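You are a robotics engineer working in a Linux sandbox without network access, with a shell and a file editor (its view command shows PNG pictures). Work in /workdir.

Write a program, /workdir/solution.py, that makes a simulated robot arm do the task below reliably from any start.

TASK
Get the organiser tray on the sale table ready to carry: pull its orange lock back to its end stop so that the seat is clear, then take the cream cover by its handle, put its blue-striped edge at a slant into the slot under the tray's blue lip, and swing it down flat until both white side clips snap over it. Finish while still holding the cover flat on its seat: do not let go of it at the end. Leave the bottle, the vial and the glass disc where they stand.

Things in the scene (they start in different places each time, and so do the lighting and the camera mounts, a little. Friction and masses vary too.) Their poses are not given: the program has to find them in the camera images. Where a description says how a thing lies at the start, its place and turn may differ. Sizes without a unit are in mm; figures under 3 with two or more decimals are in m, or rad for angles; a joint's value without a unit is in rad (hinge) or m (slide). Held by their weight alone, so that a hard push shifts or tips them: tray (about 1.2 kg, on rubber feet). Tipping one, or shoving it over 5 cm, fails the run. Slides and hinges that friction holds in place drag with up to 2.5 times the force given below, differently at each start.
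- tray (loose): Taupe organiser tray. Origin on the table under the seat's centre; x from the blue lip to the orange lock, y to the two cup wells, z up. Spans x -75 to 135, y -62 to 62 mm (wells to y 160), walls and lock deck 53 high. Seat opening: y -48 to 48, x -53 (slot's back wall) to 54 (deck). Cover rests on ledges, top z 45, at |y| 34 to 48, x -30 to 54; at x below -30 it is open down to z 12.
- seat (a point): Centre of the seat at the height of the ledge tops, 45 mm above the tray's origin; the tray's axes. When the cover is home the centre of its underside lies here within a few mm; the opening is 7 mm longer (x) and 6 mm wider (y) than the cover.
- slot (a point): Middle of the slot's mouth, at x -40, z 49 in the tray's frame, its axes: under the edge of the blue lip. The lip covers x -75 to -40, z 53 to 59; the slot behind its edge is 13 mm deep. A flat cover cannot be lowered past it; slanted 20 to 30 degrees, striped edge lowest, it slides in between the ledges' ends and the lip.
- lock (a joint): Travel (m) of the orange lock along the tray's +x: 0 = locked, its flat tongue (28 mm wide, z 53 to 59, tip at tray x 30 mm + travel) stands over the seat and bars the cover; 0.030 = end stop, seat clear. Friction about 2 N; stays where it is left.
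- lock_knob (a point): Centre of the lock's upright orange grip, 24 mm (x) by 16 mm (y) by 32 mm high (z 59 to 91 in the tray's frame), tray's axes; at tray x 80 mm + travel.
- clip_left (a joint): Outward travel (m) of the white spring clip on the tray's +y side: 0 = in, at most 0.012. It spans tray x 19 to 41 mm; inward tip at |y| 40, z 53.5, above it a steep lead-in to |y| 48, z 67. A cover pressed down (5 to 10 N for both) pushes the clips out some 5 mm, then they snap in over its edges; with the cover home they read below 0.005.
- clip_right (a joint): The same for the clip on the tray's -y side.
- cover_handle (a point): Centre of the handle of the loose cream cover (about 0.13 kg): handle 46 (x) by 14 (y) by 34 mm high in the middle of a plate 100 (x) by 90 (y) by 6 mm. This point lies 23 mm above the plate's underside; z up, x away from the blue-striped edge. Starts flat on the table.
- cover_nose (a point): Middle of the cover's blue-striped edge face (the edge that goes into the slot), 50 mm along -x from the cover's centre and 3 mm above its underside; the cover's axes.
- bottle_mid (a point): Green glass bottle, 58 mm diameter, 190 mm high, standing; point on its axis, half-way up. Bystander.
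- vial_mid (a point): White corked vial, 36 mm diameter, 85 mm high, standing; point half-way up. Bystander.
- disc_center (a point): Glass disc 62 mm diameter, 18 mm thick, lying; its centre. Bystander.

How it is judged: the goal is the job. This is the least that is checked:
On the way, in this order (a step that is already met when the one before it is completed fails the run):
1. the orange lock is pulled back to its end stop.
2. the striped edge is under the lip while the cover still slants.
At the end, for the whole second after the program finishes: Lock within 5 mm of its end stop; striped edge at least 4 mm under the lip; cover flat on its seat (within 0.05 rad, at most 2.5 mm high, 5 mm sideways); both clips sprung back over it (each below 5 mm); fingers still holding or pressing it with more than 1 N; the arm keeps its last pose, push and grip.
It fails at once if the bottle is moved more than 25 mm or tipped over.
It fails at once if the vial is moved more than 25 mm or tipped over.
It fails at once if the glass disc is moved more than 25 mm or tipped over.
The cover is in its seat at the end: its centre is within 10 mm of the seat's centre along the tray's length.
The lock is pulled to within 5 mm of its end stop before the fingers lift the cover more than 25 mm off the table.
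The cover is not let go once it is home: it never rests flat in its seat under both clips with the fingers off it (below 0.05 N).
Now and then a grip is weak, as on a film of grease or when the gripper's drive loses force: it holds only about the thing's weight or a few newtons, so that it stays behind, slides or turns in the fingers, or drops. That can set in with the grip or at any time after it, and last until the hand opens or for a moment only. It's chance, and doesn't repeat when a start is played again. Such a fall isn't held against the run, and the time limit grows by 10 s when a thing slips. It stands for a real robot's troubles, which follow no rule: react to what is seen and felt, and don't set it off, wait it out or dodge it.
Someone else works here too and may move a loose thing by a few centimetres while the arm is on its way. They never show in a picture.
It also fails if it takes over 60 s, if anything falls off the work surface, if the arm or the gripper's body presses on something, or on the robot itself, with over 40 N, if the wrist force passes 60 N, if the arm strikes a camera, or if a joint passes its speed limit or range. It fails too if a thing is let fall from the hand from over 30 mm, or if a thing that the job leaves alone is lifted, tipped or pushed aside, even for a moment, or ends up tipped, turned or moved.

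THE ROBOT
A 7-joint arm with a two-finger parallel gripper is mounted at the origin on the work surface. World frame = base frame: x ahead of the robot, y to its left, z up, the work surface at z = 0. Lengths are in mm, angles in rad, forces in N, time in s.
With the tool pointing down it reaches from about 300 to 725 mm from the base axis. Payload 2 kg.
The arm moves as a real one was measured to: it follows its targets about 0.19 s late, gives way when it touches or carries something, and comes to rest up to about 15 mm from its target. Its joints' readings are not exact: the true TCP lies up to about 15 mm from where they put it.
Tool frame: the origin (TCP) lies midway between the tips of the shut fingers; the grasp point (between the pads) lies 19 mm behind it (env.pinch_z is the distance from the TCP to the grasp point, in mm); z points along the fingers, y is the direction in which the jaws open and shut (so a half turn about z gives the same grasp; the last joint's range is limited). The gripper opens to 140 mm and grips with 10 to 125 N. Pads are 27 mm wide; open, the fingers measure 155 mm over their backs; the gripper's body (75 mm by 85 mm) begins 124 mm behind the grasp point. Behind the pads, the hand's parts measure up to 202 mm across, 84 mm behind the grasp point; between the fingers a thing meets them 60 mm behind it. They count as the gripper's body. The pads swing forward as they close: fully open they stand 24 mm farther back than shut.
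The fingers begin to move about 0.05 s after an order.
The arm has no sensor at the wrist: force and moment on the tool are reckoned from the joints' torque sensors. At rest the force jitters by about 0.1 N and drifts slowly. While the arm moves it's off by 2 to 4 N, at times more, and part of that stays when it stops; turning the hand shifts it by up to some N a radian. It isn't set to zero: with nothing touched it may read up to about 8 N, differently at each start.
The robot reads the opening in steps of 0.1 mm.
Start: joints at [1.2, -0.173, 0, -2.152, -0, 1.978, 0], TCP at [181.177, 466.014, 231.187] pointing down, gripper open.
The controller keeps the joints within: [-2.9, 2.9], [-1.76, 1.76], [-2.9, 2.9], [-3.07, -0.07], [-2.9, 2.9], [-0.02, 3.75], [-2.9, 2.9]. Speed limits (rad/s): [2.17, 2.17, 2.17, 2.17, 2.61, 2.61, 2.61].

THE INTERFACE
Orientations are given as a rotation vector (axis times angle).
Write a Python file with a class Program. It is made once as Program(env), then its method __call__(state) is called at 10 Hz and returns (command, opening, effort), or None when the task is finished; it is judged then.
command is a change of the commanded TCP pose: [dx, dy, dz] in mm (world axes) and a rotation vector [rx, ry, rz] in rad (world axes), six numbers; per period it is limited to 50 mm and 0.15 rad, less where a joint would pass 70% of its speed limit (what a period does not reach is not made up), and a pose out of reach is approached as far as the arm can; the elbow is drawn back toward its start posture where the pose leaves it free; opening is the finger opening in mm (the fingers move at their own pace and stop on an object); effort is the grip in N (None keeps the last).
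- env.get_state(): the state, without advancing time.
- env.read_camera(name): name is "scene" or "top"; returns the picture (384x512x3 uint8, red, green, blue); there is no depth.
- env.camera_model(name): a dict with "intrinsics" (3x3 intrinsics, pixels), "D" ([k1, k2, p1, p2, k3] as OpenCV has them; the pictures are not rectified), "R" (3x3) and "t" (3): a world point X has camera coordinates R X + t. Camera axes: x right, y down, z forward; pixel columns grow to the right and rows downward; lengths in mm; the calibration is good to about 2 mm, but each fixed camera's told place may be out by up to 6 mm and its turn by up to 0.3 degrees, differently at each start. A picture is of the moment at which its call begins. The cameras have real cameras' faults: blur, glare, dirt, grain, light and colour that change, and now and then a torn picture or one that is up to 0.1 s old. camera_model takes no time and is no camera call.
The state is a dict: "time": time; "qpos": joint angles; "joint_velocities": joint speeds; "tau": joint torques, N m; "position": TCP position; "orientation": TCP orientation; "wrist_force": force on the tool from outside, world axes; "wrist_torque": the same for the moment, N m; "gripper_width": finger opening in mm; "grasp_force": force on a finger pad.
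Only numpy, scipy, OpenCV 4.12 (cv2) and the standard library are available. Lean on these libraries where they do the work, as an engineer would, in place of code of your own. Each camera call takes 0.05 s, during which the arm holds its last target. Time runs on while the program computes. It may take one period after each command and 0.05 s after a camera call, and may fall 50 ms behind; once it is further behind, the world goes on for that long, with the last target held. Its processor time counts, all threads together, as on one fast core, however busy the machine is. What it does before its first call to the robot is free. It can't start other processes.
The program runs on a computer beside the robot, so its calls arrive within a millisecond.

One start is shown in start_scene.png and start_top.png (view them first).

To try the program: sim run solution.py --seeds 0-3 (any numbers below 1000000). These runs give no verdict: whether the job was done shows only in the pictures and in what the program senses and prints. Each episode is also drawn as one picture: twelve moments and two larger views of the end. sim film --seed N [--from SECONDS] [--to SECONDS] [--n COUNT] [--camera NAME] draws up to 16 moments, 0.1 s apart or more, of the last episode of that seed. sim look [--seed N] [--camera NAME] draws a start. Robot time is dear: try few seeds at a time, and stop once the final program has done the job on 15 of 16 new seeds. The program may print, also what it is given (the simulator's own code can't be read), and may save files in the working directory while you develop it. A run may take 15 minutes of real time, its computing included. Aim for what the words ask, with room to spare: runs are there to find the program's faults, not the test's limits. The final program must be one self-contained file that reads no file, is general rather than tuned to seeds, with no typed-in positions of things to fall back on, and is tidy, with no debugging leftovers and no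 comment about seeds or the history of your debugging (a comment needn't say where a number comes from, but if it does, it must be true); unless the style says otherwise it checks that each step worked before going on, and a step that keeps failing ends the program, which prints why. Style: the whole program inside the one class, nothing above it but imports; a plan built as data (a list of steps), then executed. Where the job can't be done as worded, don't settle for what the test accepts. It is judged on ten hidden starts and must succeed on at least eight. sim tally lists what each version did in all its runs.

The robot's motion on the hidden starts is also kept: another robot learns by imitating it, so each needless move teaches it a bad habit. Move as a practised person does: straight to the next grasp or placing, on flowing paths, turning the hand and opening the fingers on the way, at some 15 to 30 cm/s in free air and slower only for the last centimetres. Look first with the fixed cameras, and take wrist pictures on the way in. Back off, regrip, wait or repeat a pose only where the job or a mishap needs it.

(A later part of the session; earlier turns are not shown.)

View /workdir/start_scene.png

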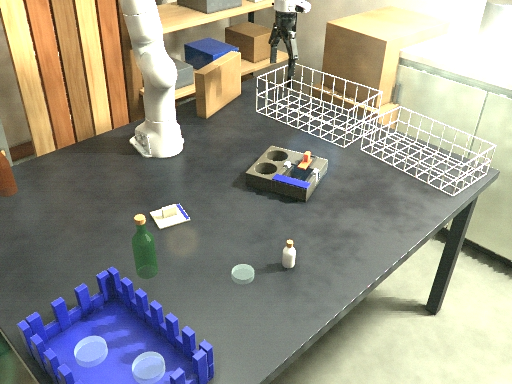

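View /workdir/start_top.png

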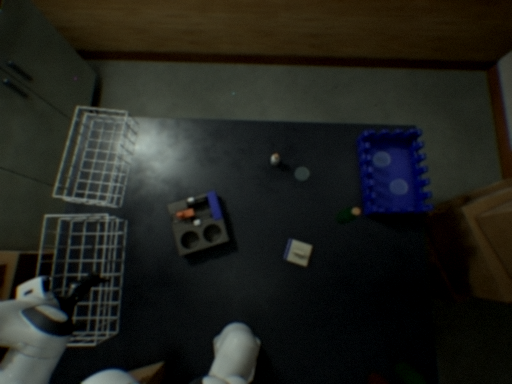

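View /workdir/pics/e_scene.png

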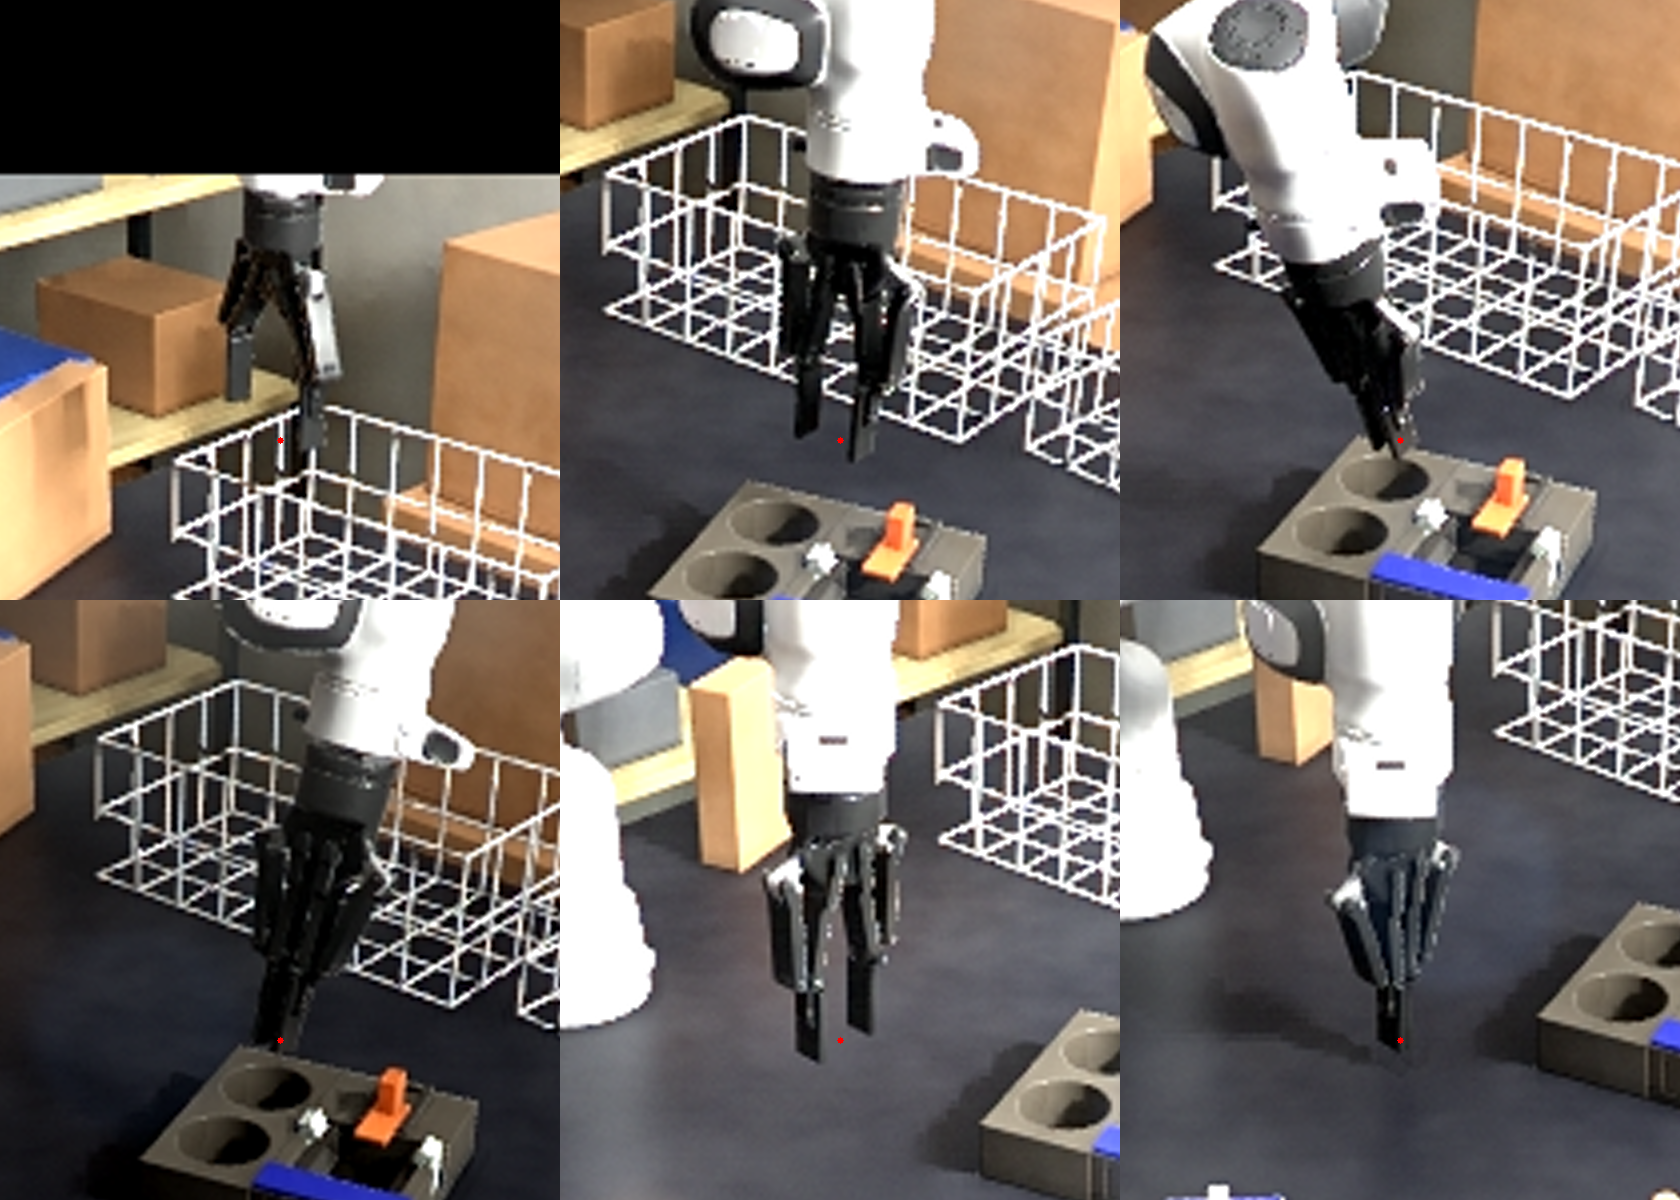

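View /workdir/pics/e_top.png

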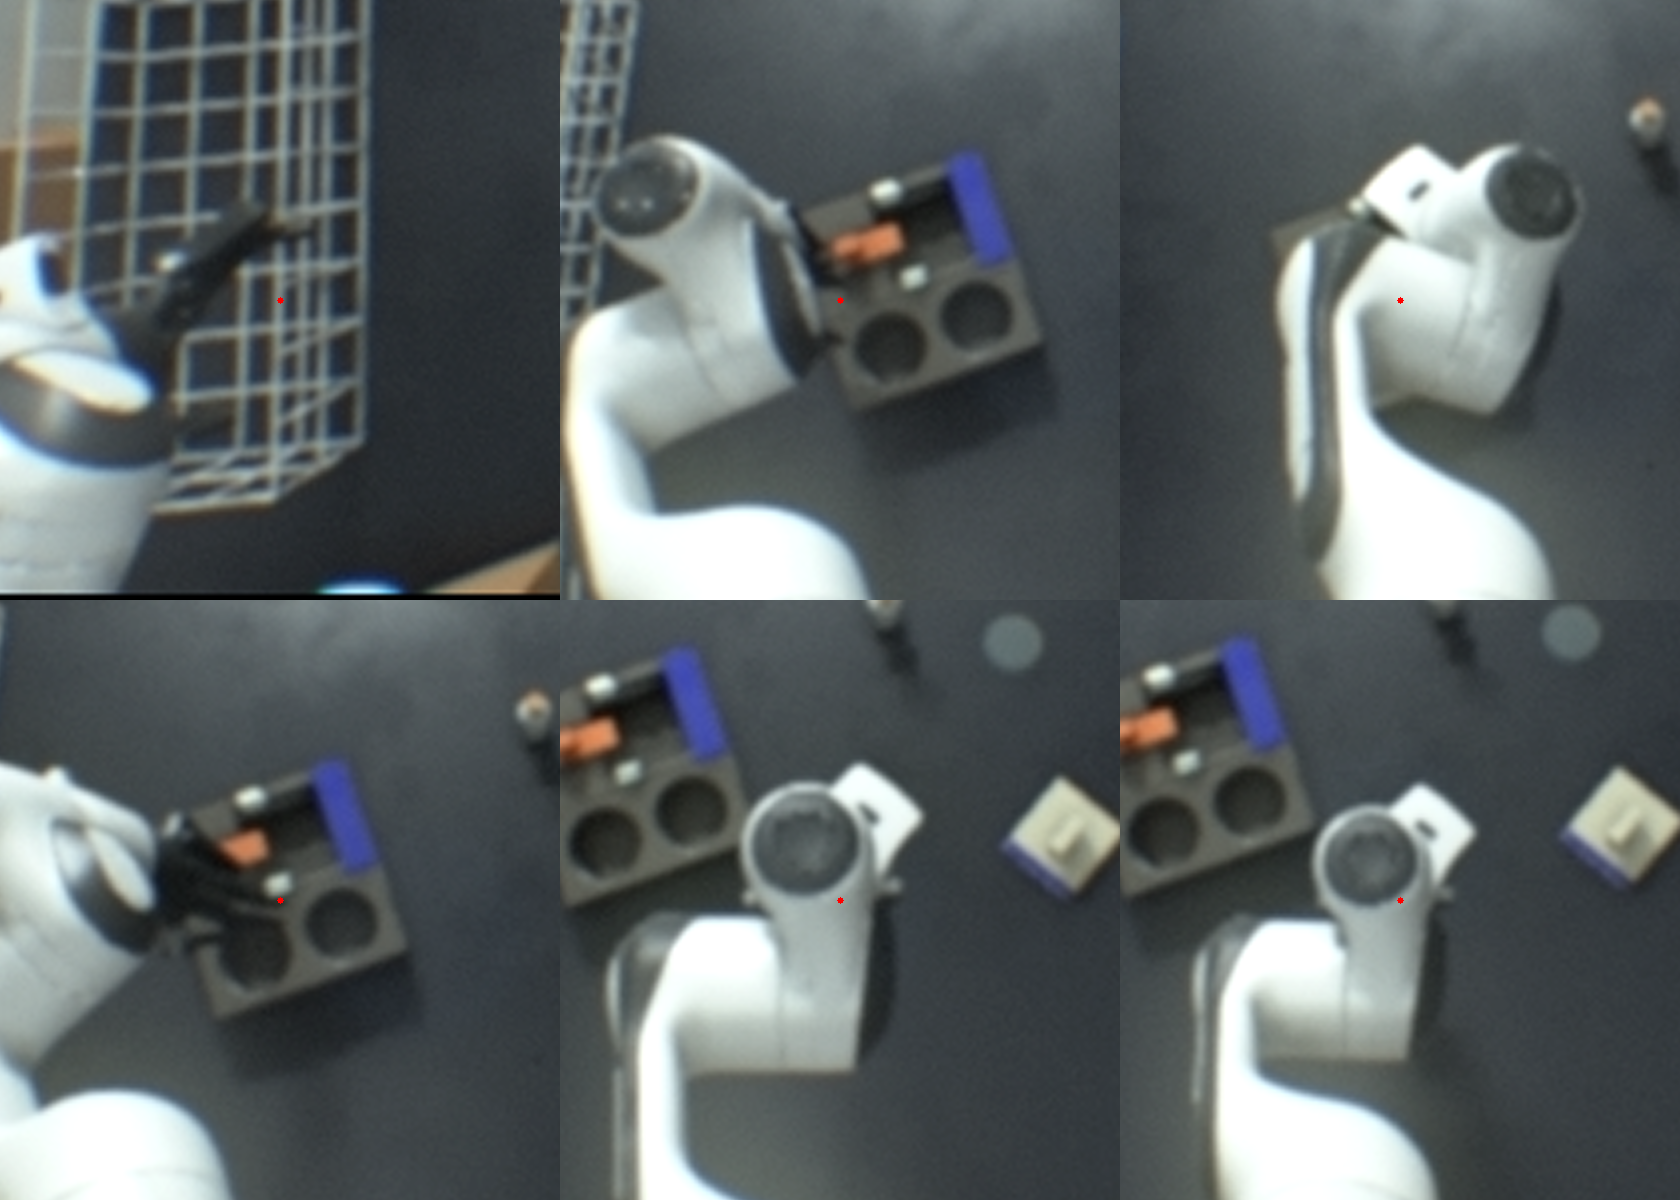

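View /workdir/pics/film_27_1.png

```bash
cd /workdir; python3 - <<'E'
import pickle,numpy as np,cv2
ims=[]
for s,(u,v),(a,b) in [(12,(307,163),(179,214)),(1,(303,175),(198,204)),(16,(260,183),(230,220))]:
    d=pickle.load(open(f'data/s{s}.pkl','rb'))
    col=[]
    for c,(u,v),k in(('scene',(u,v),6),('top',(a,b),7)):
        im=np.mean(d['img'][c],0).astype('uint8')
        col.append(cv2.warpAffine(im,np.array([[k,0,300.-k*u],[0,k,260-k*v]]),(600,520),flags=cv2.INTER_CUBIC))
    ims.append(np.vstack(col))
cv2.imwrite('pics/z.png',np.hstack(ims)[...,::-1])
E
sim look --seed 1 --camera foo
```

View /workdir/pics/z.png

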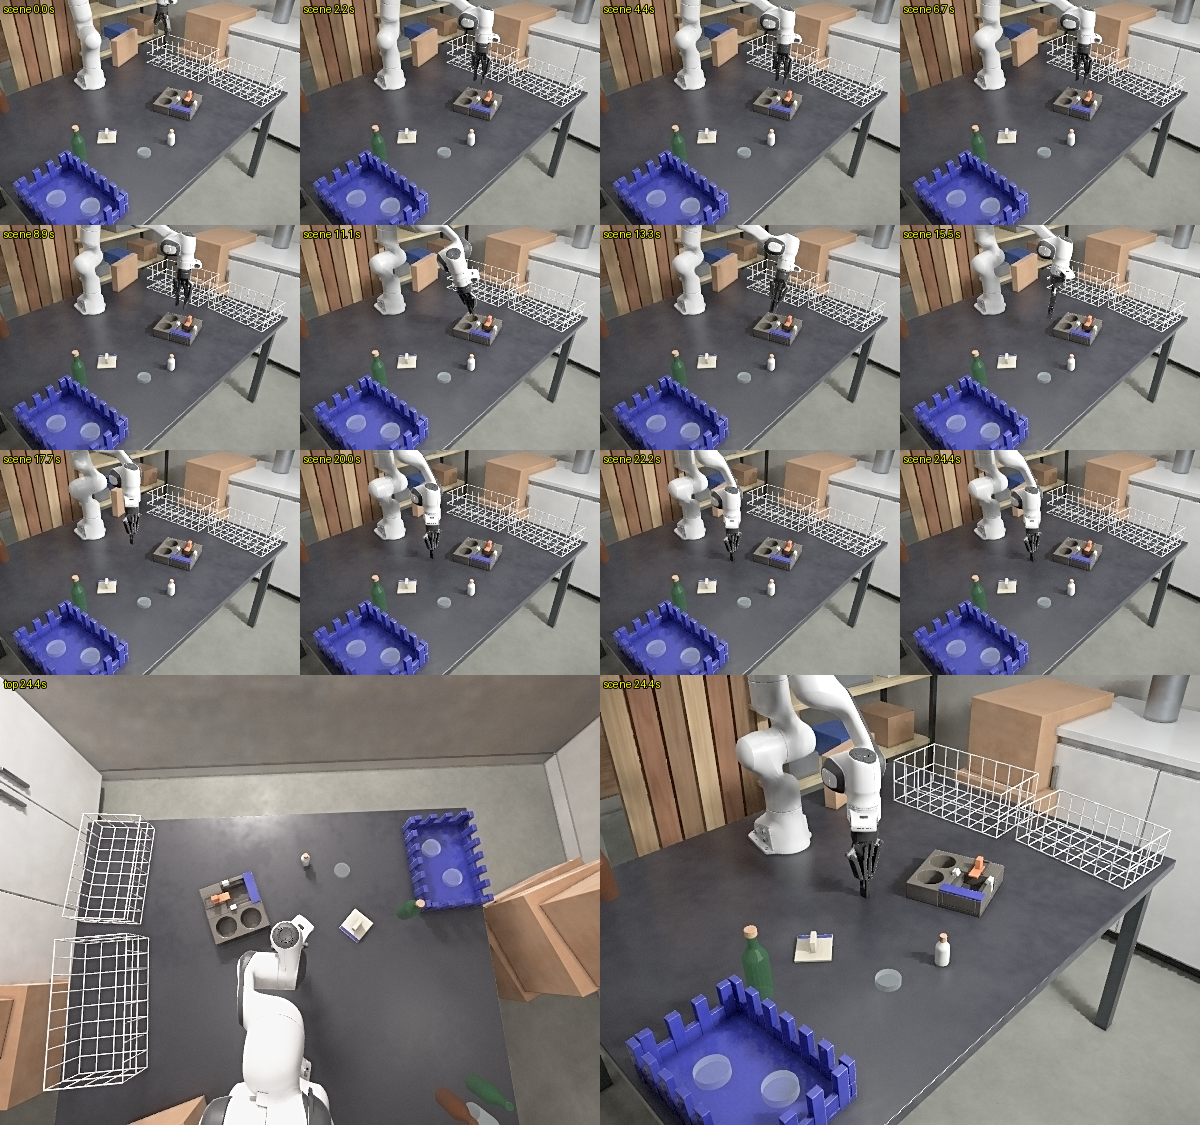

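```text
refused: cameras: scene, top
```

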